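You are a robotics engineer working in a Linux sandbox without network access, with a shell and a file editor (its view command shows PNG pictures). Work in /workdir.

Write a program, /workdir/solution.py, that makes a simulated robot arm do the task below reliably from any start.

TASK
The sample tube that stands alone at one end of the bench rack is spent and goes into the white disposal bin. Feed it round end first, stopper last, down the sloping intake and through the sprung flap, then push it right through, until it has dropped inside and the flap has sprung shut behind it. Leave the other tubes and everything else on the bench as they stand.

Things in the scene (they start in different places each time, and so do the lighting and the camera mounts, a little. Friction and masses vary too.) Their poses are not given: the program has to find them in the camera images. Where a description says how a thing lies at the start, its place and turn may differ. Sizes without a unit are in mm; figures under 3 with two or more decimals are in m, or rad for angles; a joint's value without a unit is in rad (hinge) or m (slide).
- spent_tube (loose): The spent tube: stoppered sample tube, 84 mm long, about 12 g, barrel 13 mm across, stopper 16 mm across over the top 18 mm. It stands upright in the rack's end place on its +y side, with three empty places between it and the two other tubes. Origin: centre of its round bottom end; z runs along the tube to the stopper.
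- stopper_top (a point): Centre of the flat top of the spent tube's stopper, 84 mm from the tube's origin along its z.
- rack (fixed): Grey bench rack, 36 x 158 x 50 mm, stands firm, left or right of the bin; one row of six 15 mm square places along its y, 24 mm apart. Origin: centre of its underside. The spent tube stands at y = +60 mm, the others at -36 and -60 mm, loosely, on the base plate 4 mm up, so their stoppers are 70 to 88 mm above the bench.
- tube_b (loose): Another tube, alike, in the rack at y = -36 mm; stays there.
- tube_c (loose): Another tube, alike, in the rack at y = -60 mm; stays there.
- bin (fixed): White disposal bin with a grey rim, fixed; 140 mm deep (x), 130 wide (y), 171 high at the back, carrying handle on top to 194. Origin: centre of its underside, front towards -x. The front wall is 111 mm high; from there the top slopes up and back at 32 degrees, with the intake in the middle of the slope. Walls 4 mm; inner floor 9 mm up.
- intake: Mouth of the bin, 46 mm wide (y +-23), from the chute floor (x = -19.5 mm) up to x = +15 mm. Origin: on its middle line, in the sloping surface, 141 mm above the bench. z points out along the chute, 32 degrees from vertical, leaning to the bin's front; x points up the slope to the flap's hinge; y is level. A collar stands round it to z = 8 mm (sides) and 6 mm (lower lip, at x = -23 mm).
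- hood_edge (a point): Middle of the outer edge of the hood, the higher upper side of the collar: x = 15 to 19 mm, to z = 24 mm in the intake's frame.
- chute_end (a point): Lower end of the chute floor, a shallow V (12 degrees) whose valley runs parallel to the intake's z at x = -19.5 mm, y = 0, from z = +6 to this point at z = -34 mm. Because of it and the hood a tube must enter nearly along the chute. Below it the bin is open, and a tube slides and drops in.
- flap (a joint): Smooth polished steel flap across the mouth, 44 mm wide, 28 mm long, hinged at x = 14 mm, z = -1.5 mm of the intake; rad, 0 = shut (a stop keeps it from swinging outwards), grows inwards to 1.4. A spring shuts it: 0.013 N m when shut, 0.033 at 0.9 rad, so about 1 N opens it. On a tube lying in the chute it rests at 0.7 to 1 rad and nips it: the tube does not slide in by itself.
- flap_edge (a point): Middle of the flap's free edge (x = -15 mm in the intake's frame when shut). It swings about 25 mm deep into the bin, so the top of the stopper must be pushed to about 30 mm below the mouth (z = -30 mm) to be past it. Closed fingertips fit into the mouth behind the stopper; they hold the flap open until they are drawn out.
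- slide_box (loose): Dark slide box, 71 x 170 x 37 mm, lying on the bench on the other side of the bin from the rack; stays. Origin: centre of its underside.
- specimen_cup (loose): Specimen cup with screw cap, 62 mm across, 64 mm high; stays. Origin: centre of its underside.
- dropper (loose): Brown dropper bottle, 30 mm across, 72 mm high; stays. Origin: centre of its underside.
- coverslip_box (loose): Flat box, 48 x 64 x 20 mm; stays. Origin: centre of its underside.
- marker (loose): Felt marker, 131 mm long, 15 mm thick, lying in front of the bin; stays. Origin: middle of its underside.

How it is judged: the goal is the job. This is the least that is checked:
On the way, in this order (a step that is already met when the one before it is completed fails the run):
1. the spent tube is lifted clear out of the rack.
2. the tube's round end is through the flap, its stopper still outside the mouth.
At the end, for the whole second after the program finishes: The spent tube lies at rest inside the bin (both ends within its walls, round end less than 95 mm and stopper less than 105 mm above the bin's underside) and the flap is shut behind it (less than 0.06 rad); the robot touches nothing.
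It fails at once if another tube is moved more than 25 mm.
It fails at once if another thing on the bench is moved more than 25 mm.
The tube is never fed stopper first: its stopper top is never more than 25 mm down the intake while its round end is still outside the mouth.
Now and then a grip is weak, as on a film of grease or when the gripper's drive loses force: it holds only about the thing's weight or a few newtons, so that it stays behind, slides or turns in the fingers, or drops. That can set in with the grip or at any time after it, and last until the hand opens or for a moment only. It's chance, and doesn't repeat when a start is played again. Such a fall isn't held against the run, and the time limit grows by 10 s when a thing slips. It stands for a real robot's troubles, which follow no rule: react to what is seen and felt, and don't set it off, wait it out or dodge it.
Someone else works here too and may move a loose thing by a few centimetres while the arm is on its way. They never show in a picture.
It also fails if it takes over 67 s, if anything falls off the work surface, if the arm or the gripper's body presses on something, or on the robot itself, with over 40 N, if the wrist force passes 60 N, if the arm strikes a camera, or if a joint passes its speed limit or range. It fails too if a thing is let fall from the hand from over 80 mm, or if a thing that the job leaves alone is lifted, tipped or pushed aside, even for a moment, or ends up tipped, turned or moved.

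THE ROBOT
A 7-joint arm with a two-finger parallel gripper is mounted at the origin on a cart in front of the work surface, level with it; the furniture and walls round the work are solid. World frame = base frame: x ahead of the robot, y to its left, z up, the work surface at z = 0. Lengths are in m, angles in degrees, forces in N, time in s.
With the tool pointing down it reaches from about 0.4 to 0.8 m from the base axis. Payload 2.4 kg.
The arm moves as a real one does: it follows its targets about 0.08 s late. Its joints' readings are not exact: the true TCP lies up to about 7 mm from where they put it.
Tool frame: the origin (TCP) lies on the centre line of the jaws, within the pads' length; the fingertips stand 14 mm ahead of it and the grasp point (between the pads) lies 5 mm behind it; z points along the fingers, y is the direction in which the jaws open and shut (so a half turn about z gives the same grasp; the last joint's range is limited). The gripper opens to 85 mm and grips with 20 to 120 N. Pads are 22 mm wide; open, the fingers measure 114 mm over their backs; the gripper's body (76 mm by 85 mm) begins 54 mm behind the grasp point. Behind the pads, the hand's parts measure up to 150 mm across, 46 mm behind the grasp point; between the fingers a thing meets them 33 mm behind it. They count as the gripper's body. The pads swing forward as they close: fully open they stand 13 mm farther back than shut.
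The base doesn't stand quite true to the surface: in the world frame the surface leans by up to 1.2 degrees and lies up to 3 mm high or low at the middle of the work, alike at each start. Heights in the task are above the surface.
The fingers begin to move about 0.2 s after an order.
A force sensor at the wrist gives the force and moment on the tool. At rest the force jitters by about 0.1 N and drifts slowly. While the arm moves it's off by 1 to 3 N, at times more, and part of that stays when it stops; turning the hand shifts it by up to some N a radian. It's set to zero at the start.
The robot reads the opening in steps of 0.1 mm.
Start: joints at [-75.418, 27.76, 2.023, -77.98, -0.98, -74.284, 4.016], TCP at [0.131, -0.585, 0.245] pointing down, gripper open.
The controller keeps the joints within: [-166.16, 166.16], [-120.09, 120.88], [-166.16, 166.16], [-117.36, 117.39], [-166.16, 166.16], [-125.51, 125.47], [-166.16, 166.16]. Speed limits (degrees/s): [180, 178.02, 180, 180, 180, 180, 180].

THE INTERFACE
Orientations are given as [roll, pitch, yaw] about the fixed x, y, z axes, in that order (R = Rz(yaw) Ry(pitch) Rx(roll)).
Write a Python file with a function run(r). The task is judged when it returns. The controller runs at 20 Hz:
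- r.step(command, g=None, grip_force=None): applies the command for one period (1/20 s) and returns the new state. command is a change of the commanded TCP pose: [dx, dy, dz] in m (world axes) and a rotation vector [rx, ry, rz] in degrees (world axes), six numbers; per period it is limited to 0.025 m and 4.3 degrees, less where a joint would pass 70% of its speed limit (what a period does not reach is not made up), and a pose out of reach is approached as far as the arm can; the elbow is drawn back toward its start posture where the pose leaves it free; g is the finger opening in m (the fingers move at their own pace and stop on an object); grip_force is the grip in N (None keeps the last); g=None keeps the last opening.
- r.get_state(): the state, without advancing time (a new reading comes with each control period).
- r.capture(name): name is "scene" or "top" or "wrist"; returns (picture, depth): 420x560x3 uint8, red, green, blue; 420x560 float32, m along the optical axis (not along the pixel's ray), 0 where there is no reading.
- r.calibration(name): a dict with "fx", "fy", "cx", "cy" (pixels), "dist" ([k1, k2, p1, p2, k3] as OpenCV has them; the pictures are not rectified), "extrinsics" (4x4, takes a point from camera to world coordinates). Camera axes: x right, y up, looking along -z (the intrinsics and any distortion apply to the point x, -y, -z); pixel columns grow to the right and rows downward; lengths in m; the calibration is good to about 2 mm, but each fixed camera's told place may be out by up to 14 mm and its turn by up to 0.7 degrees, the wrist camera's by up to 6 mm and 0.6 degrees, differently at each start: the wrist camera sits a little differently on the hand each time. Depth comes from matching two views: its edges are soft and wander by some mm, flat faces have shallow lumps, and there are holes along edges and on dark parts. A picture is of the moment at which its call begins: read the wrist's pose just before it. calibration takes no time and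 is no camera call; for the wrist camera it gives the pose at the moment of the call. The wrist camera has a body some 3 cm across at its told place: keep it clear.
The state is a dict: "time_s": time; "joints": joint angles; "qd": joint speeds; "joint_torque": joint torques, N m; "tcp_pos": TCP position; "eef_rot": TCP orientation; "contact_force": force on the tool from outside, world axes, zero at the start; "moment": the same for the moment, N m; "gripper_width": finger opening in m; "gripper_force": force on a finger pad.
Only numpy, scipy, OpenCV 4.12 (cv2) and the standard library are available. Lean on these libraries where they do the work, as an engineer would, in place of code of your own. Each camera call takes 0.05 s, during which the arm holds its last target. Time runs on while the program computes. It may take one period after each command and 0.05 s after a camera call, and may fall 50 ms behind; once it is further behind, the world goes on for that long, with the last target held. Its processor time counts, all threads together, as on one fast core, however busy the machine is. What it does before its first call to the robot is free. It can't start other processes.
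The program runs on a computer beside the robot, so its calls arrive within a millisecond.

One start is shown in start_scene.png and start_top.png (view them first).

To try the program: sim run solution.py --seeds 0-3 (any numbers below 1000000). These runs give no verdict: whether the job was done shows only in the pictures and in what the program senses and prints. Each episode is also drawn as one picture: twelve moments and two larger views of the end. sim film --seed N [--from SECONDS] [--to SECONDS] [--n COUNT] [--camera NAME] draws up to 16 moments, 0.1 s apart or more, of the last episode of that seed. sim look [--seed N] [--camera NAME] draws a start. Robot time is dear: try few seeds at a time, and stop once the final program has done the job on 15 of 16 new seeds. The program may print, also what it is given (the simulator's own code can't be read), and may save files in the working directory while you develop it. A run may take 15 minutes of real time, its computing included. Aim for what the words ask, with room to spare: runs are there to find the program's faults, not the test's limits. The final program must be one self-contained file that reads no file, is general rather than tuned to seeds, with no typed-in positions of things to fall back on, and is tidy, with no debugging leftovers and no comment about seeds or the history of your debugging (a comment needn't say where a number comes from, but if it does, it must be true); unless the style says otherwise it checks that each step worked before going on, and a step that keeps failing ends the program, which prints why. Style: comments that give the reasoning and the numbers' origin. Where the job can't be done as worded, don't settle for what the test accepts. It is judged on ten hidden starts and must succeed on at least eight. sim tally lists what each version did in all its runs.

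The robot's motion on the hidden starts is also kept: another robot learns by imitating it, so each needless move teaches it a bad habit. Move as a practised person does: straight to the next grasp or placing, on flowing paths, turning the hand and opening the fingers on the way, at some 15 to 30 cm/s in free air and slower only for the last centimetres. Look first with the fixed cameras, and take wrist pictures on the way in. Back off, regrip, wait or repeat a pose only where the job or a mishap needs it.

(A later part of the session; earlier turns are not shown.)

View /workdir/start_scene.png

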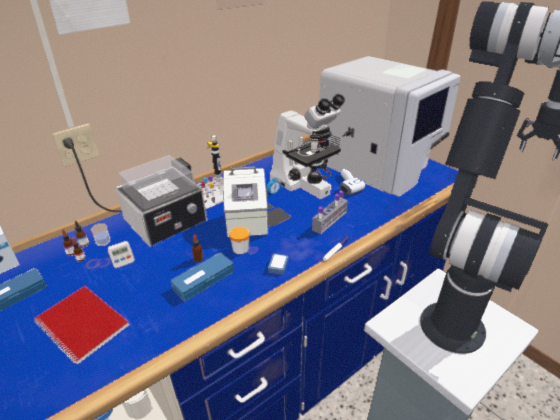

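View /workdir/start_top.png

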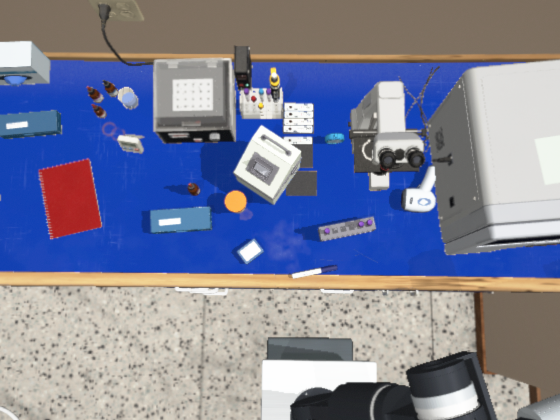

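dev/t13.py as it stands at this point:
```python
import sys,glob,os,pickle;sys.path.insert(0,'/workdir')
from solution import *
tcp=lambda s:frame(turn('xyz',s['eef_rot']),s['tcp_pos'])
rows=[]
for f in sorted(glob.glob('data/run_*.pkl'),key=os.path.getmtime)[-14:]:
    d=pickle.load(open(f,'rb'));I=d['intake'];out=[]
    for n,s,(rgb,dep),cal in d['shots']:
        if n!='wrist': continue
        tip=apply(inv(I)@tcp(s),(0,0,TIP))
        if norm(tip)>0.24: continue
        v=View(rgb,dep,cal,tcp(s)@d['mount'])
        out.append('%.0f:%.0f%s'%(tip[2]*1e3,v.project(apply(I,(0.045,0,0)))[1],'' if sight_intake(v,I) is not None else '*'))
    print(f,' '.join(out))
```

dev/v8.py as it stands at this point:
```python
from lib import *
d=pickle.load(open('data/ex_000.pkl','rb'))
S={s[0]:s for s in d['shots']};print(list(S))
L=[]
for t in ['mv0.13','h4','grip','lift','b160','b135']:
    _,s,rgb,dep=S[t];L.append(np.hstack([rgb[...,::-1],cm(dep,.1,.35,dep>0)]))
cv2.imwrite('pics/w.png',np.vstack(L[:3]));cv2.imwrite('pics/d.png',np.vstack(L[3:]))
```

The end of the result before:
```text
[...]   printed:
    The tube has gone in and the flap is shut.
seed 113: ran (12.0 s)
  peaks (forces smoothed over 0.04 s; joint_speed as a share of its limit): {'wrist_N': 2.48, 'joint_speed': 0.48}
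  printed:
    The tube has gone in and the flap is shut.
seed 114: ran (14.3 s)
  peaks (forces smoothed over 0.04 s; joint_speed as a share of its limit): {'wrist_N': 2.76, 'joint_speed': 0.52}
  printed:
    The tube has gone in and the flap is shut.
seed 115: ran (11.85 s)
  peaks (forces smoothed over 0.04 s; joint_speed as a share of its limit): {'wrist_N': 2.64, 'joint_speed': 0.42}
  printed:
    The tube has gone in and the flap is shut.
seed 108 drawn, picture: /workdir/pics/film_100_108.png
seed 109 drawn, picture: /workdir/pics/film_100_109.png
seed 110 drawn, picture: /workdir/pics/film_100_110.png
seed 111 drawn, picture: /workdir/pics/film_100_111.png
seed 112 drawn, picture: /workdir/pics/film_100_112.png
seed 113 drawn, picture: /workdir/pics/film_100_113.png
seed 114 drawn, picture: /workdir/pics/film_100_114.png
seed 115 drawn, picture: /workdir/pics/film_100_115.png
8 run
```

```bash
cd /workdir && sim run solution.py --seeds 116-123
```

```text
seed 116: ran (12.15 s)
  peaks (forces smoothed over 0.04 s; joint_speed as a share of its limit): {'wrist_N': 2.63, 'joint_speed': 0.38}
  printed:
    The tube has gone in and the flap is shut.
seed 117: ran (12.1 s)
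  peaks (forces smoothed over 0.04 s; joint_speed as a share of its limit): {'wrist_N': 2.6, 'joint_speed': 0.54}
  printed:
    The tube has gone in and the flap is shut.
seed 118: ran (12.3 s)
  peaks (forces smoothed over 0.04 s; joint_speed as a share of its limit): {'wrist_N': 2.57, 'joint_speed': 0.53}
  printed:
    The tube has gone in and the flap is shut.
seed 119: ran (13.8 s)
  peaks (forces smoothed over 0.04 s; joint_speed as a share of its limit): {'wrist_N': 2.35, 'joint_speed': 0.39}
  printed:
    The tube has gone in and the flap is shut.
seed 120: ran (14.35 s)
  peaks (forces smoothed over 0.04 s; joint_speed as a share of its limit): {'wrist_N': 2.65, 'joint_speed': 0.44}
  printed:
    The tube has gone in and the flap is shut.
seed 121: ran (12.3 s)
  peaks (forces smoothed over 0.04 s; joint_speed as a share of its limit): {'wrist_N': 2.72, 'joint_speed': 0.37}
  printed:
    The tube has gone in and the flap is shut.
seed 122: ran (13.95 s)
  peaks (forces smoothed over 0.04 s; joint_speed as a share of its limit): {'wrist_N': 2.71, 'joint_speed': 0.41}
  printed:
    The tube has gone in and the flap is shut.
seed 123: ran (12.65 s)
  peaks (forces smoothed over 0.04 s; joint_speed as a share of its limit): {'wrist_N': 2.73, 'joint_speed': 0.52}
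  printed:
    The tube has gone in and the flap is shut.
seed 116 drawn, picture: /workdir/pics/film_108_116.png
seed 117 drawn, picture: /workdir/pics/film_108_117.png
seed 118 drawn, picture: /workdir/pics/film_108_118.png
seed 119 drawn, picture: /workdir/pics/film_108_119.png
seed 120 drawn, picture: /workdir/pics/film_108_120.png
seed 121 drawn, picture: /workdir/pics/film_108_121.png
seed 122 drawn, picture: /workdir/pics/film_108_122.png
seed 123 drawn, picture: /workdir/pics/film_108_123.png
8 run
```

```bash
cd /workdir && python3 - <<'E'
import cv2,numpy as np,glob
for k,seeds in enumerate((range(108,116),range(116,124))):
    L=[]
    for s in seeds:
        im=cv2.imread(glob.glob('pics/film_10[08]_%d.png'%s)[0])[675:].copy()
        cv2.putText(im,str(s),(10,50),0,1.2,(0,255,255),3)
        L.append(cv2.resize(im,None,fx=.8,fy=.8,interpolation=cv2.INTER_AREA))
    cv2.imwrite('pics/end%d.png'%k,np.vstack([np.hstack(L[i:i+2]) for i in range(0,8,2)]))
E
sim tally | tail -30
```

View /workdir/pics/end0.png

View /workdir/pics/end1.png

```text
version 1, dev/grab.py: 8 runs, on seeds 0-7; peak wrist force 0 N, highest fall 0 mm, largest shift of a thing to be left alone 0 mm
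version 2, dev/ex1.py: 2 runs, on seeds 0,7; peak wrist force 3 N, highest fall 0 mm, largest shift of a thing to be left alone 0 mm
version 3, dev/ex2.py: 2 runs, on seeds 1-2; peak wrist force 12 N, highest fall 0 mm, largest shift of a thing to be left alone 0 mm
version 4, dev/rec.py: 1 runs, on seeds 0; peak wrist force 16 N, highest fall 30 mm, largest shift of a thing to be left alone 0 mm
version 5, dev/rec.py: 4 runs, on seeds 1-4; peak wrist force 31 N, highest fall 25 mm, largest shift of a thing to be left alone 0 mm
version 6, dev/grab.py: 24 runs, on seeds 8-31; peak wrist force 0 N, highest fall 0 mm, largest shift of a thing to be left alone 0 mm
version 7, dev/rec.py: 4 runs, on seeds 3,16,24,26; peak wrist force 29 N, highest fall 863 mm, largest shift of a thing to be left alone 0 mm
version 8, dev/rec.py: 19 runs, on seeds 5,16,24,26,40-47,50-53,101; peak wrist force 3 N, highest fall 29 mm, largest shift of a thing to be left alone 0 mm
version 9, dev/drop.py: 18 runs, on seeds 32-39,54-60,62; peak wrist force 11 N, highest fall 1155 mm, largest shift of a thing to be left alone 7 mm
version 10, dev/force.py: 1 runs, on seeds 61; peak wrist force 5 N, highest fall 21 mm, largest shift of a thing to be left alone 0 mm
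version 11, solution.py: 9 runs, on seeds 100-107; peak wrist force 15 N, highest fall 26 mm, largest shift of a thing to be left alone 0 mm
version 12, solution.py as it stands: 16 runs, on seeds 108-123; peak wrist force 3 N, highest fall 28 mm, largest shift of a thing to be left alone 0 mm
```

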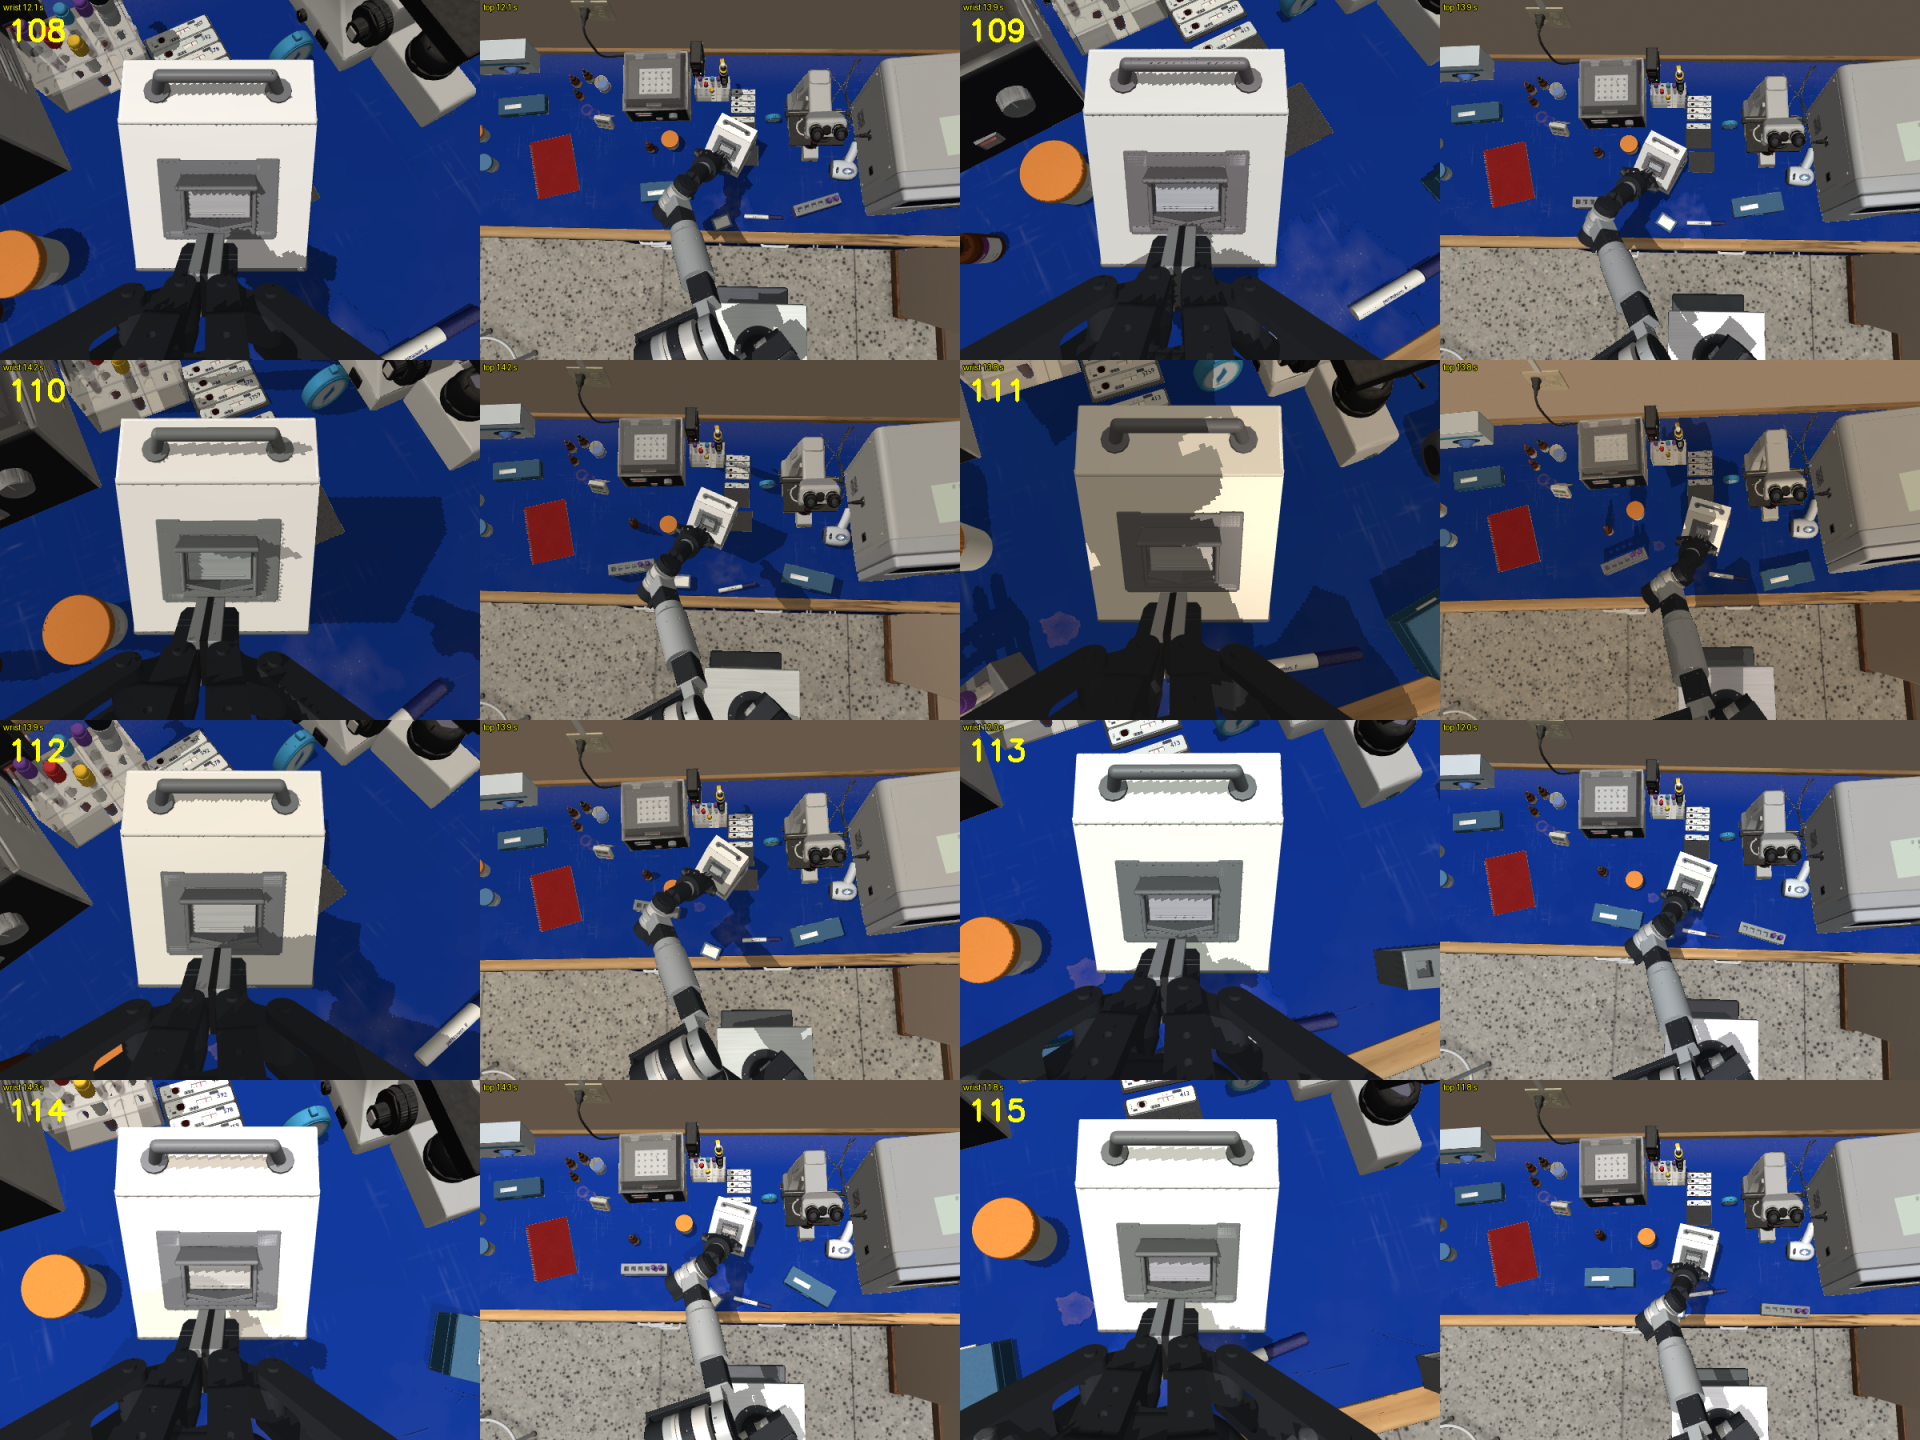

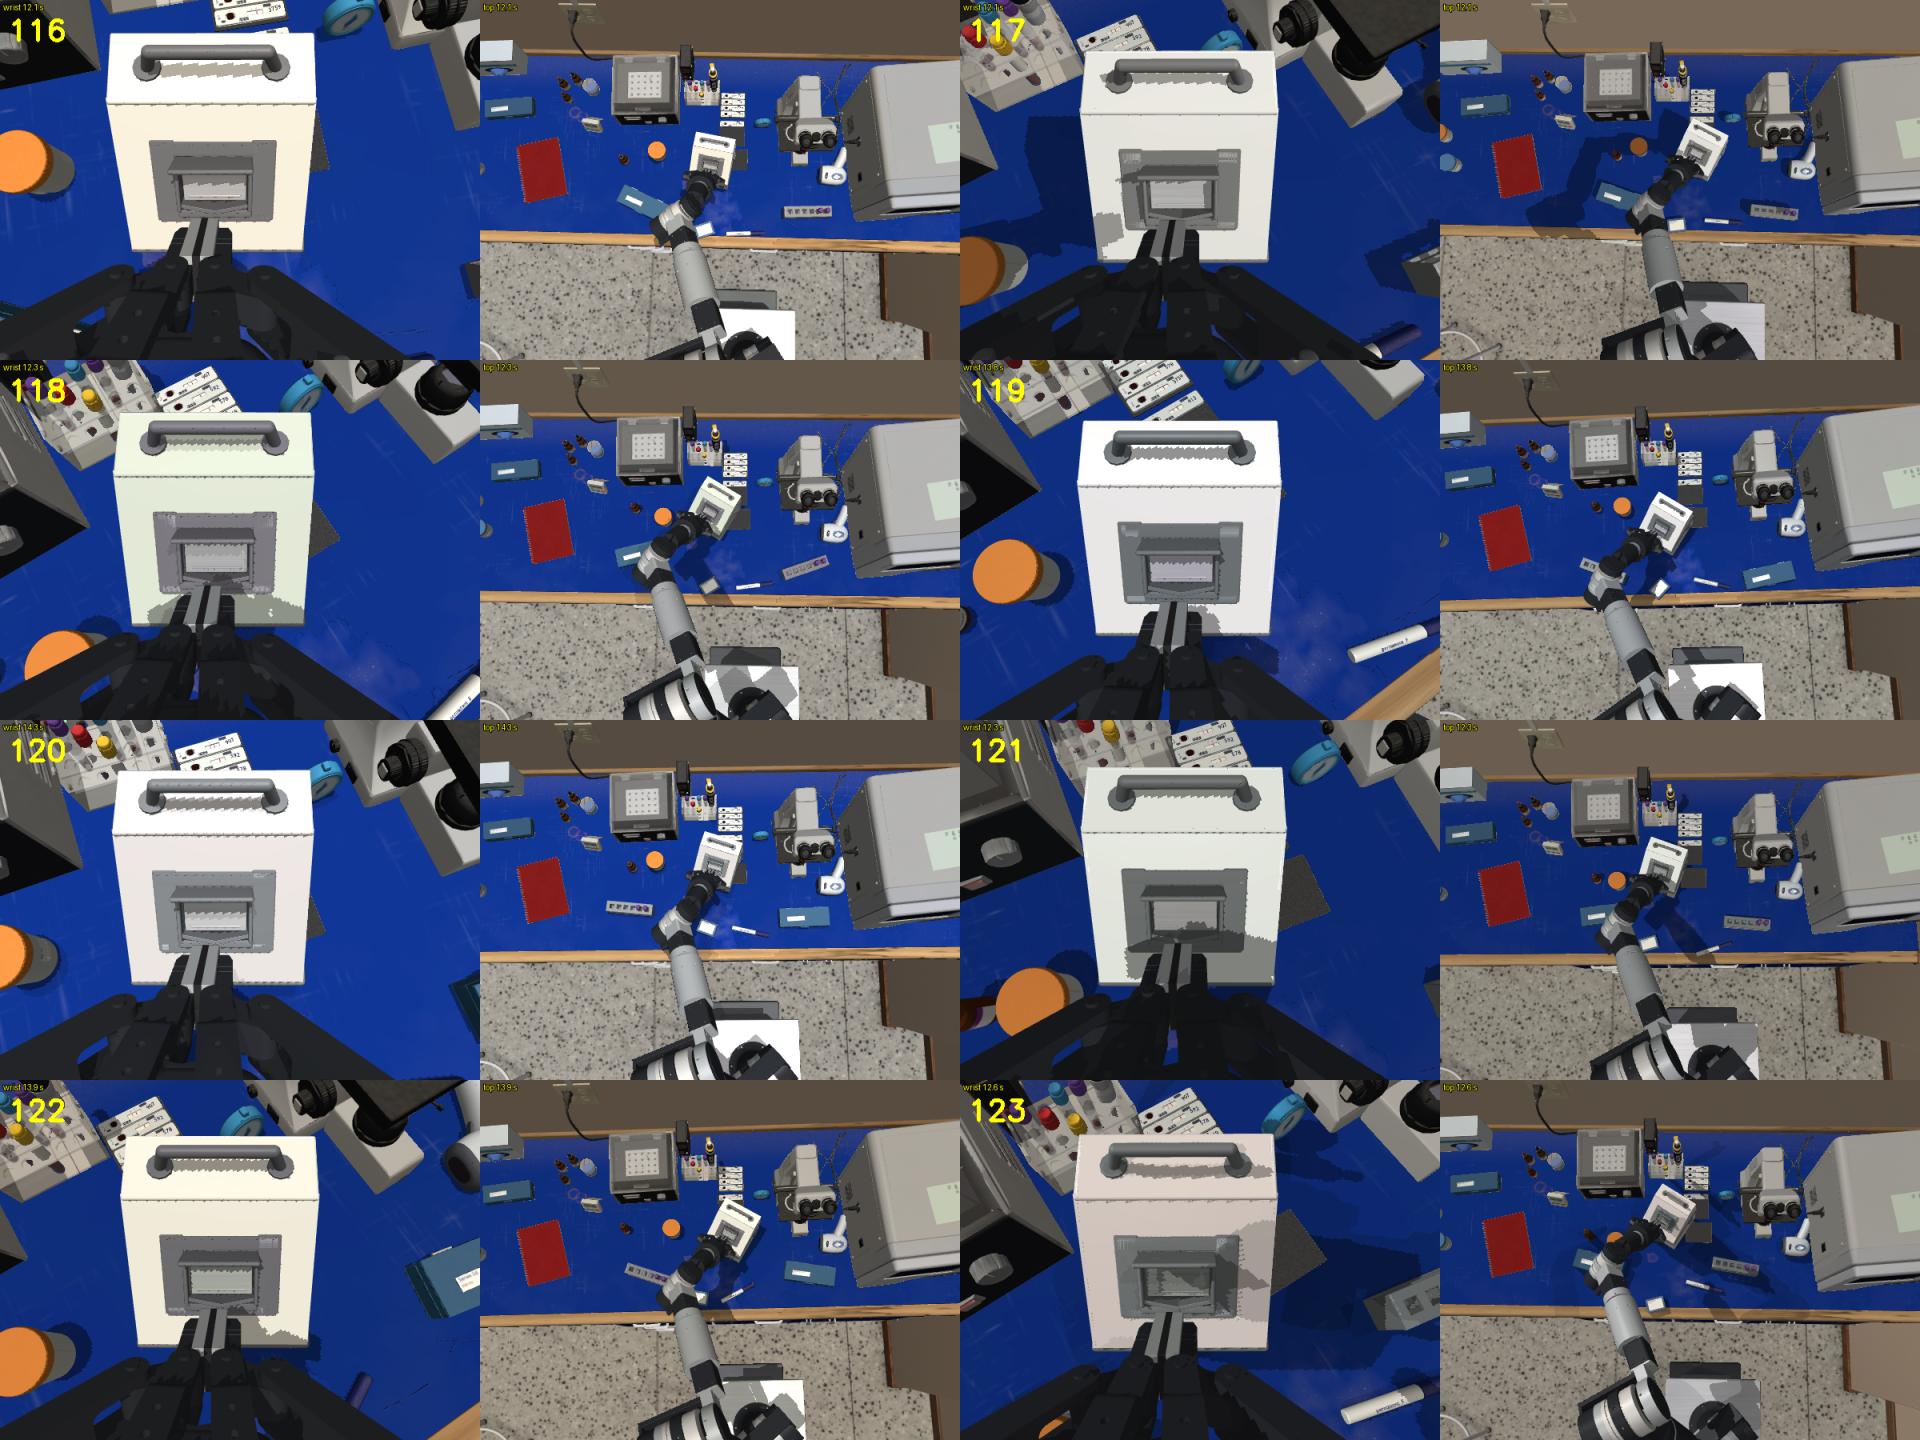

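```bash
cd /workdir && ls -tr pics | grep film_ | grep -E '_(3[2-9]|5[4-9]|60|62)\.png' | tr '\n' ' '; python3 - <<'E'
import cv2,numpy as np,glob,pickle,os,re
tops={}
for f in glob.glob('data/run_*.pkl'):
    d=pickle.load(open(f,'rb'));tops[f]=next(o[0] for n,s,o,c in d['shots'] if n=='top')[...,::-1]
L=[]
for p in sorted(glob.glob('pics/film_*.png'),key=os.path.getmtime):
    s=int(p[:-4].split('_')[-1])
    if not(32<=s<=39 or s in(57,62)): continue
    e=cv2.resize(cv2.imread(p)[675:,600:],(560,420),interpolation=cv2.INTER_AREA)
    f=min(tops,key=lambda f:np.median(abs(tops[f].astype(int)-e).sum(2))+abs(tops[f].astype(int)-e).mean())
    a=cv2.cvtColor(np.ascontiguousarray(tops[f]),6);b=cv2.cvtColor(e,6)
    im=cv2.resize(np.dstack([a,a,b])[140:320,130:480],None,fx=1.7,fy=1.7,interpolation=cv2.INTER_CUBIC)
    cv2.putText(im,p[10:-4],(5,25),0,.8,(0,255,255),2);L.append(im)
while len(L)%3:L.append(L[0]*0)
cv2.imwrite('pics/w.png',np.vstack([np.hstack(L[i:i+3]) for i in range(0,len(L),3)]))
E
```

View /workdir/pics/w.png

```text
film_53_32.png film_53_33.png film_53_34.png film_53_35.png film_57_36.png film_57_37.png film_57_38.png film_57_39.png film_71_54.png film_71_55.png film_74_56.png film_74_57.png film_74_58.png film_75_57.png film_77_59.png film_77_60.png film_79_62.png film_80_62.png
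```

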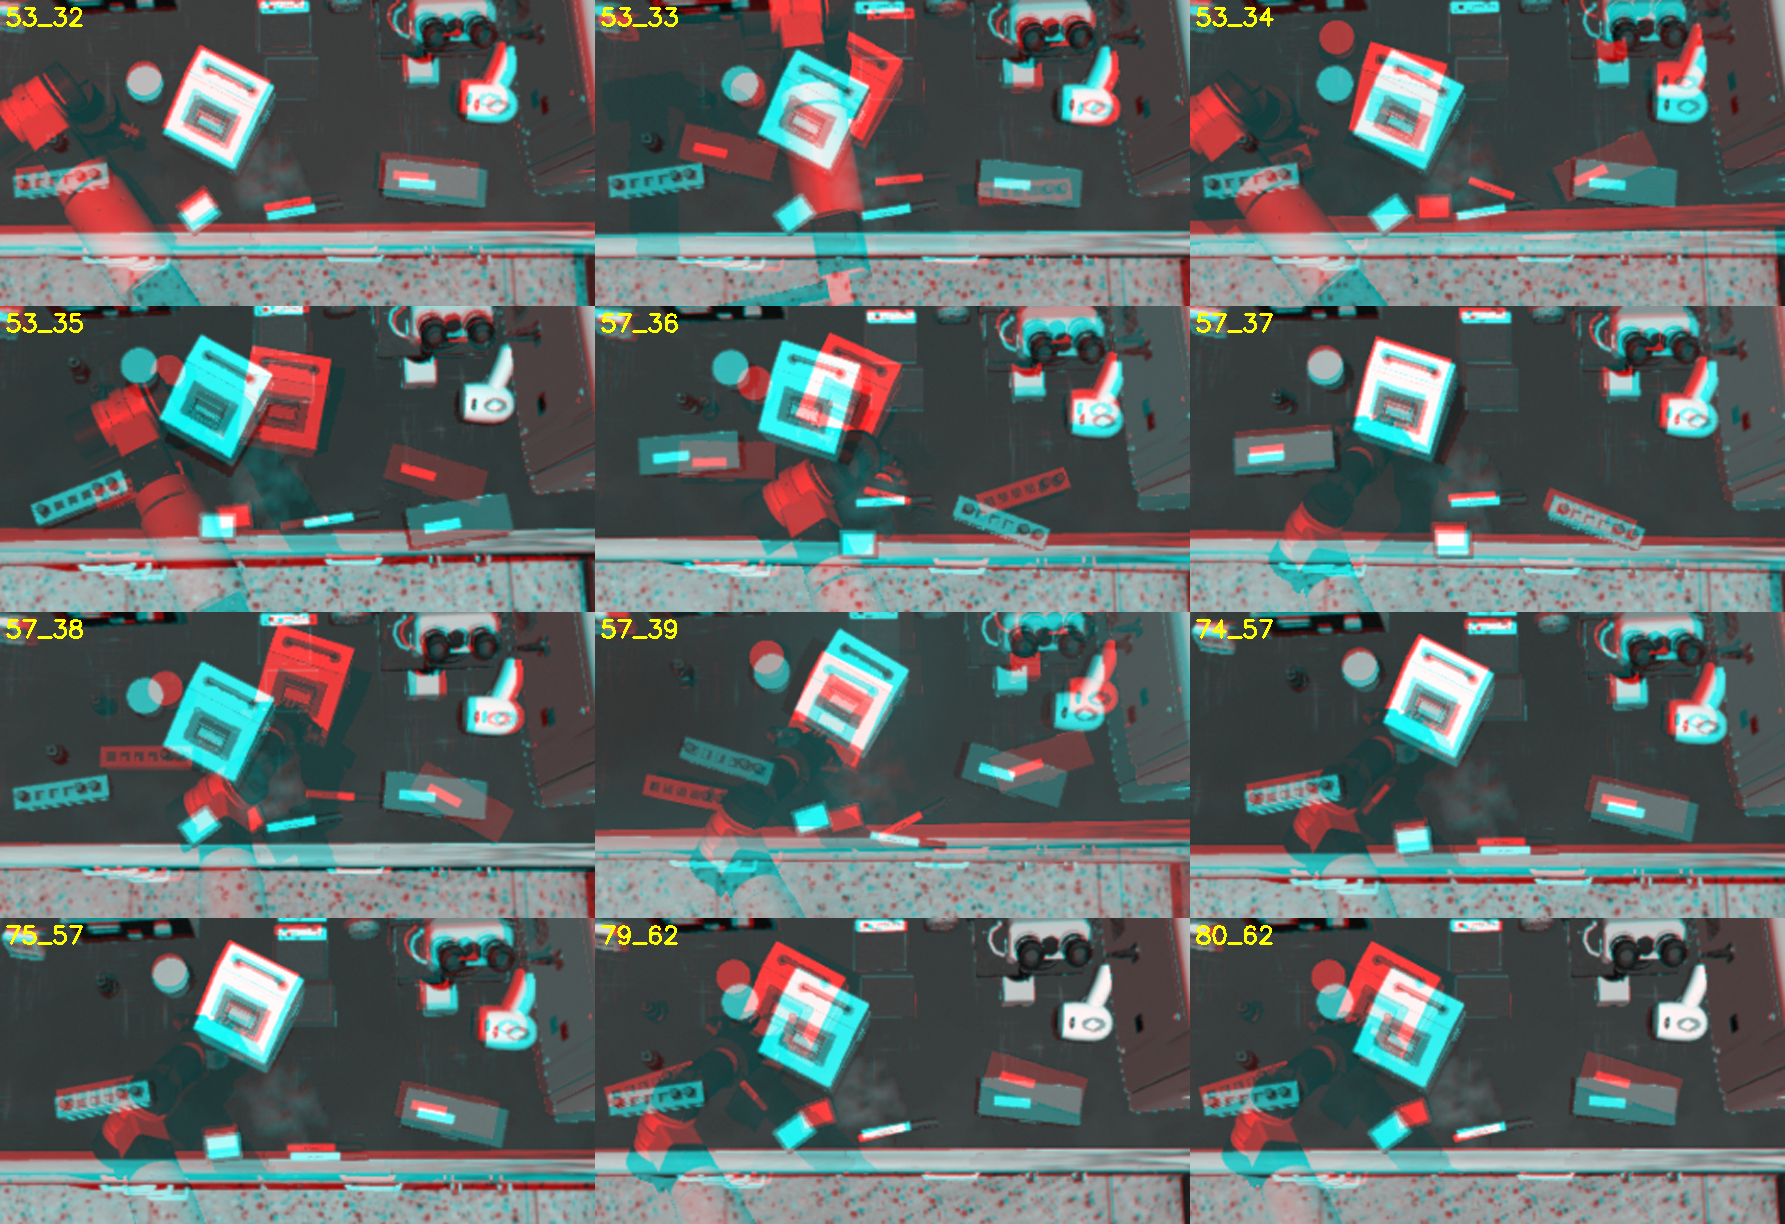

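```bash
cd /workdir && python3 - <<'E'
import cv2,numpy as np
L=[]
for p,q in (('74_57','75_57'),('79_62','80_62')):
    a,b=(cv2.cvtColor(cv2.imread('pics/film_%s.png'%x)[675:,600:],6) for x in (p,q))
    L.append(cv2.resize(np.dstack([a,a,b])[140:330,140:480],None,fx=2.6,fy=2.6,interpolation=cv2.INTER_CUBIC))
cv2.imwrite('pics/w.png',np.hstack(L))
E
md5sum solution.py; grep -n -i -E 'seed|debug|open\(|pickle' solution.py
```

View /workdir/pics/w.png

```text
fbf8c1bd7f4966d260420790d5349c6d  solution.py
```

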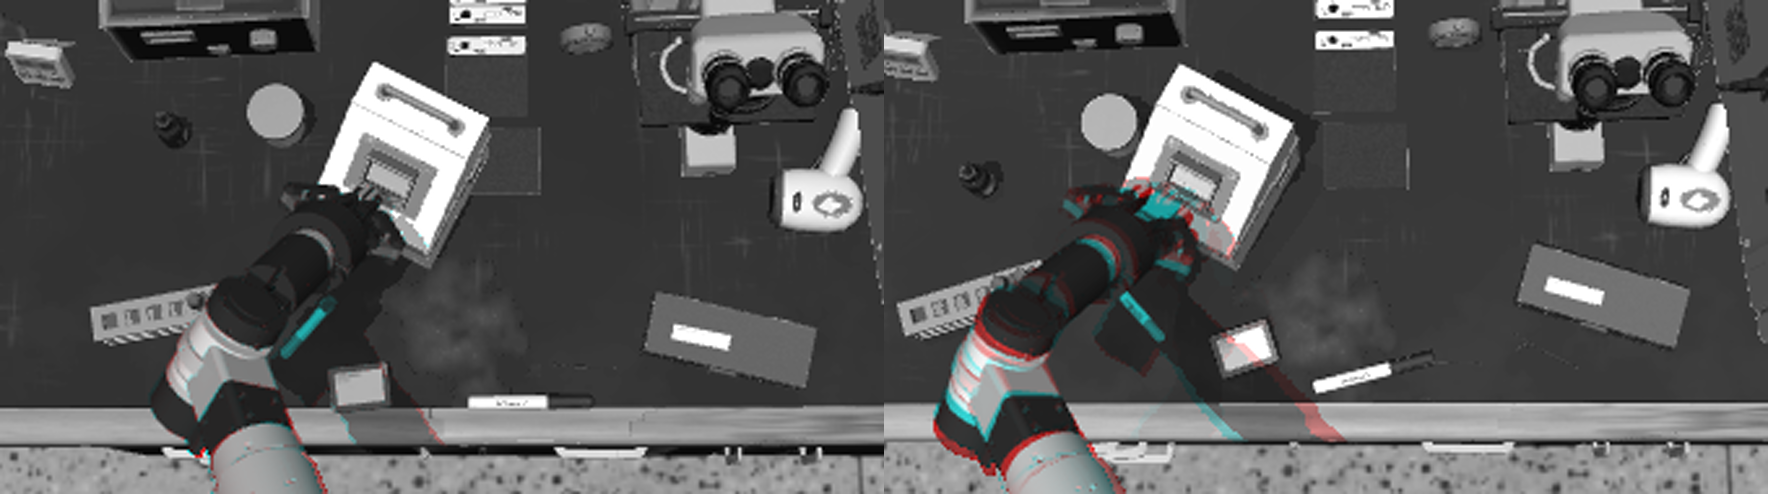

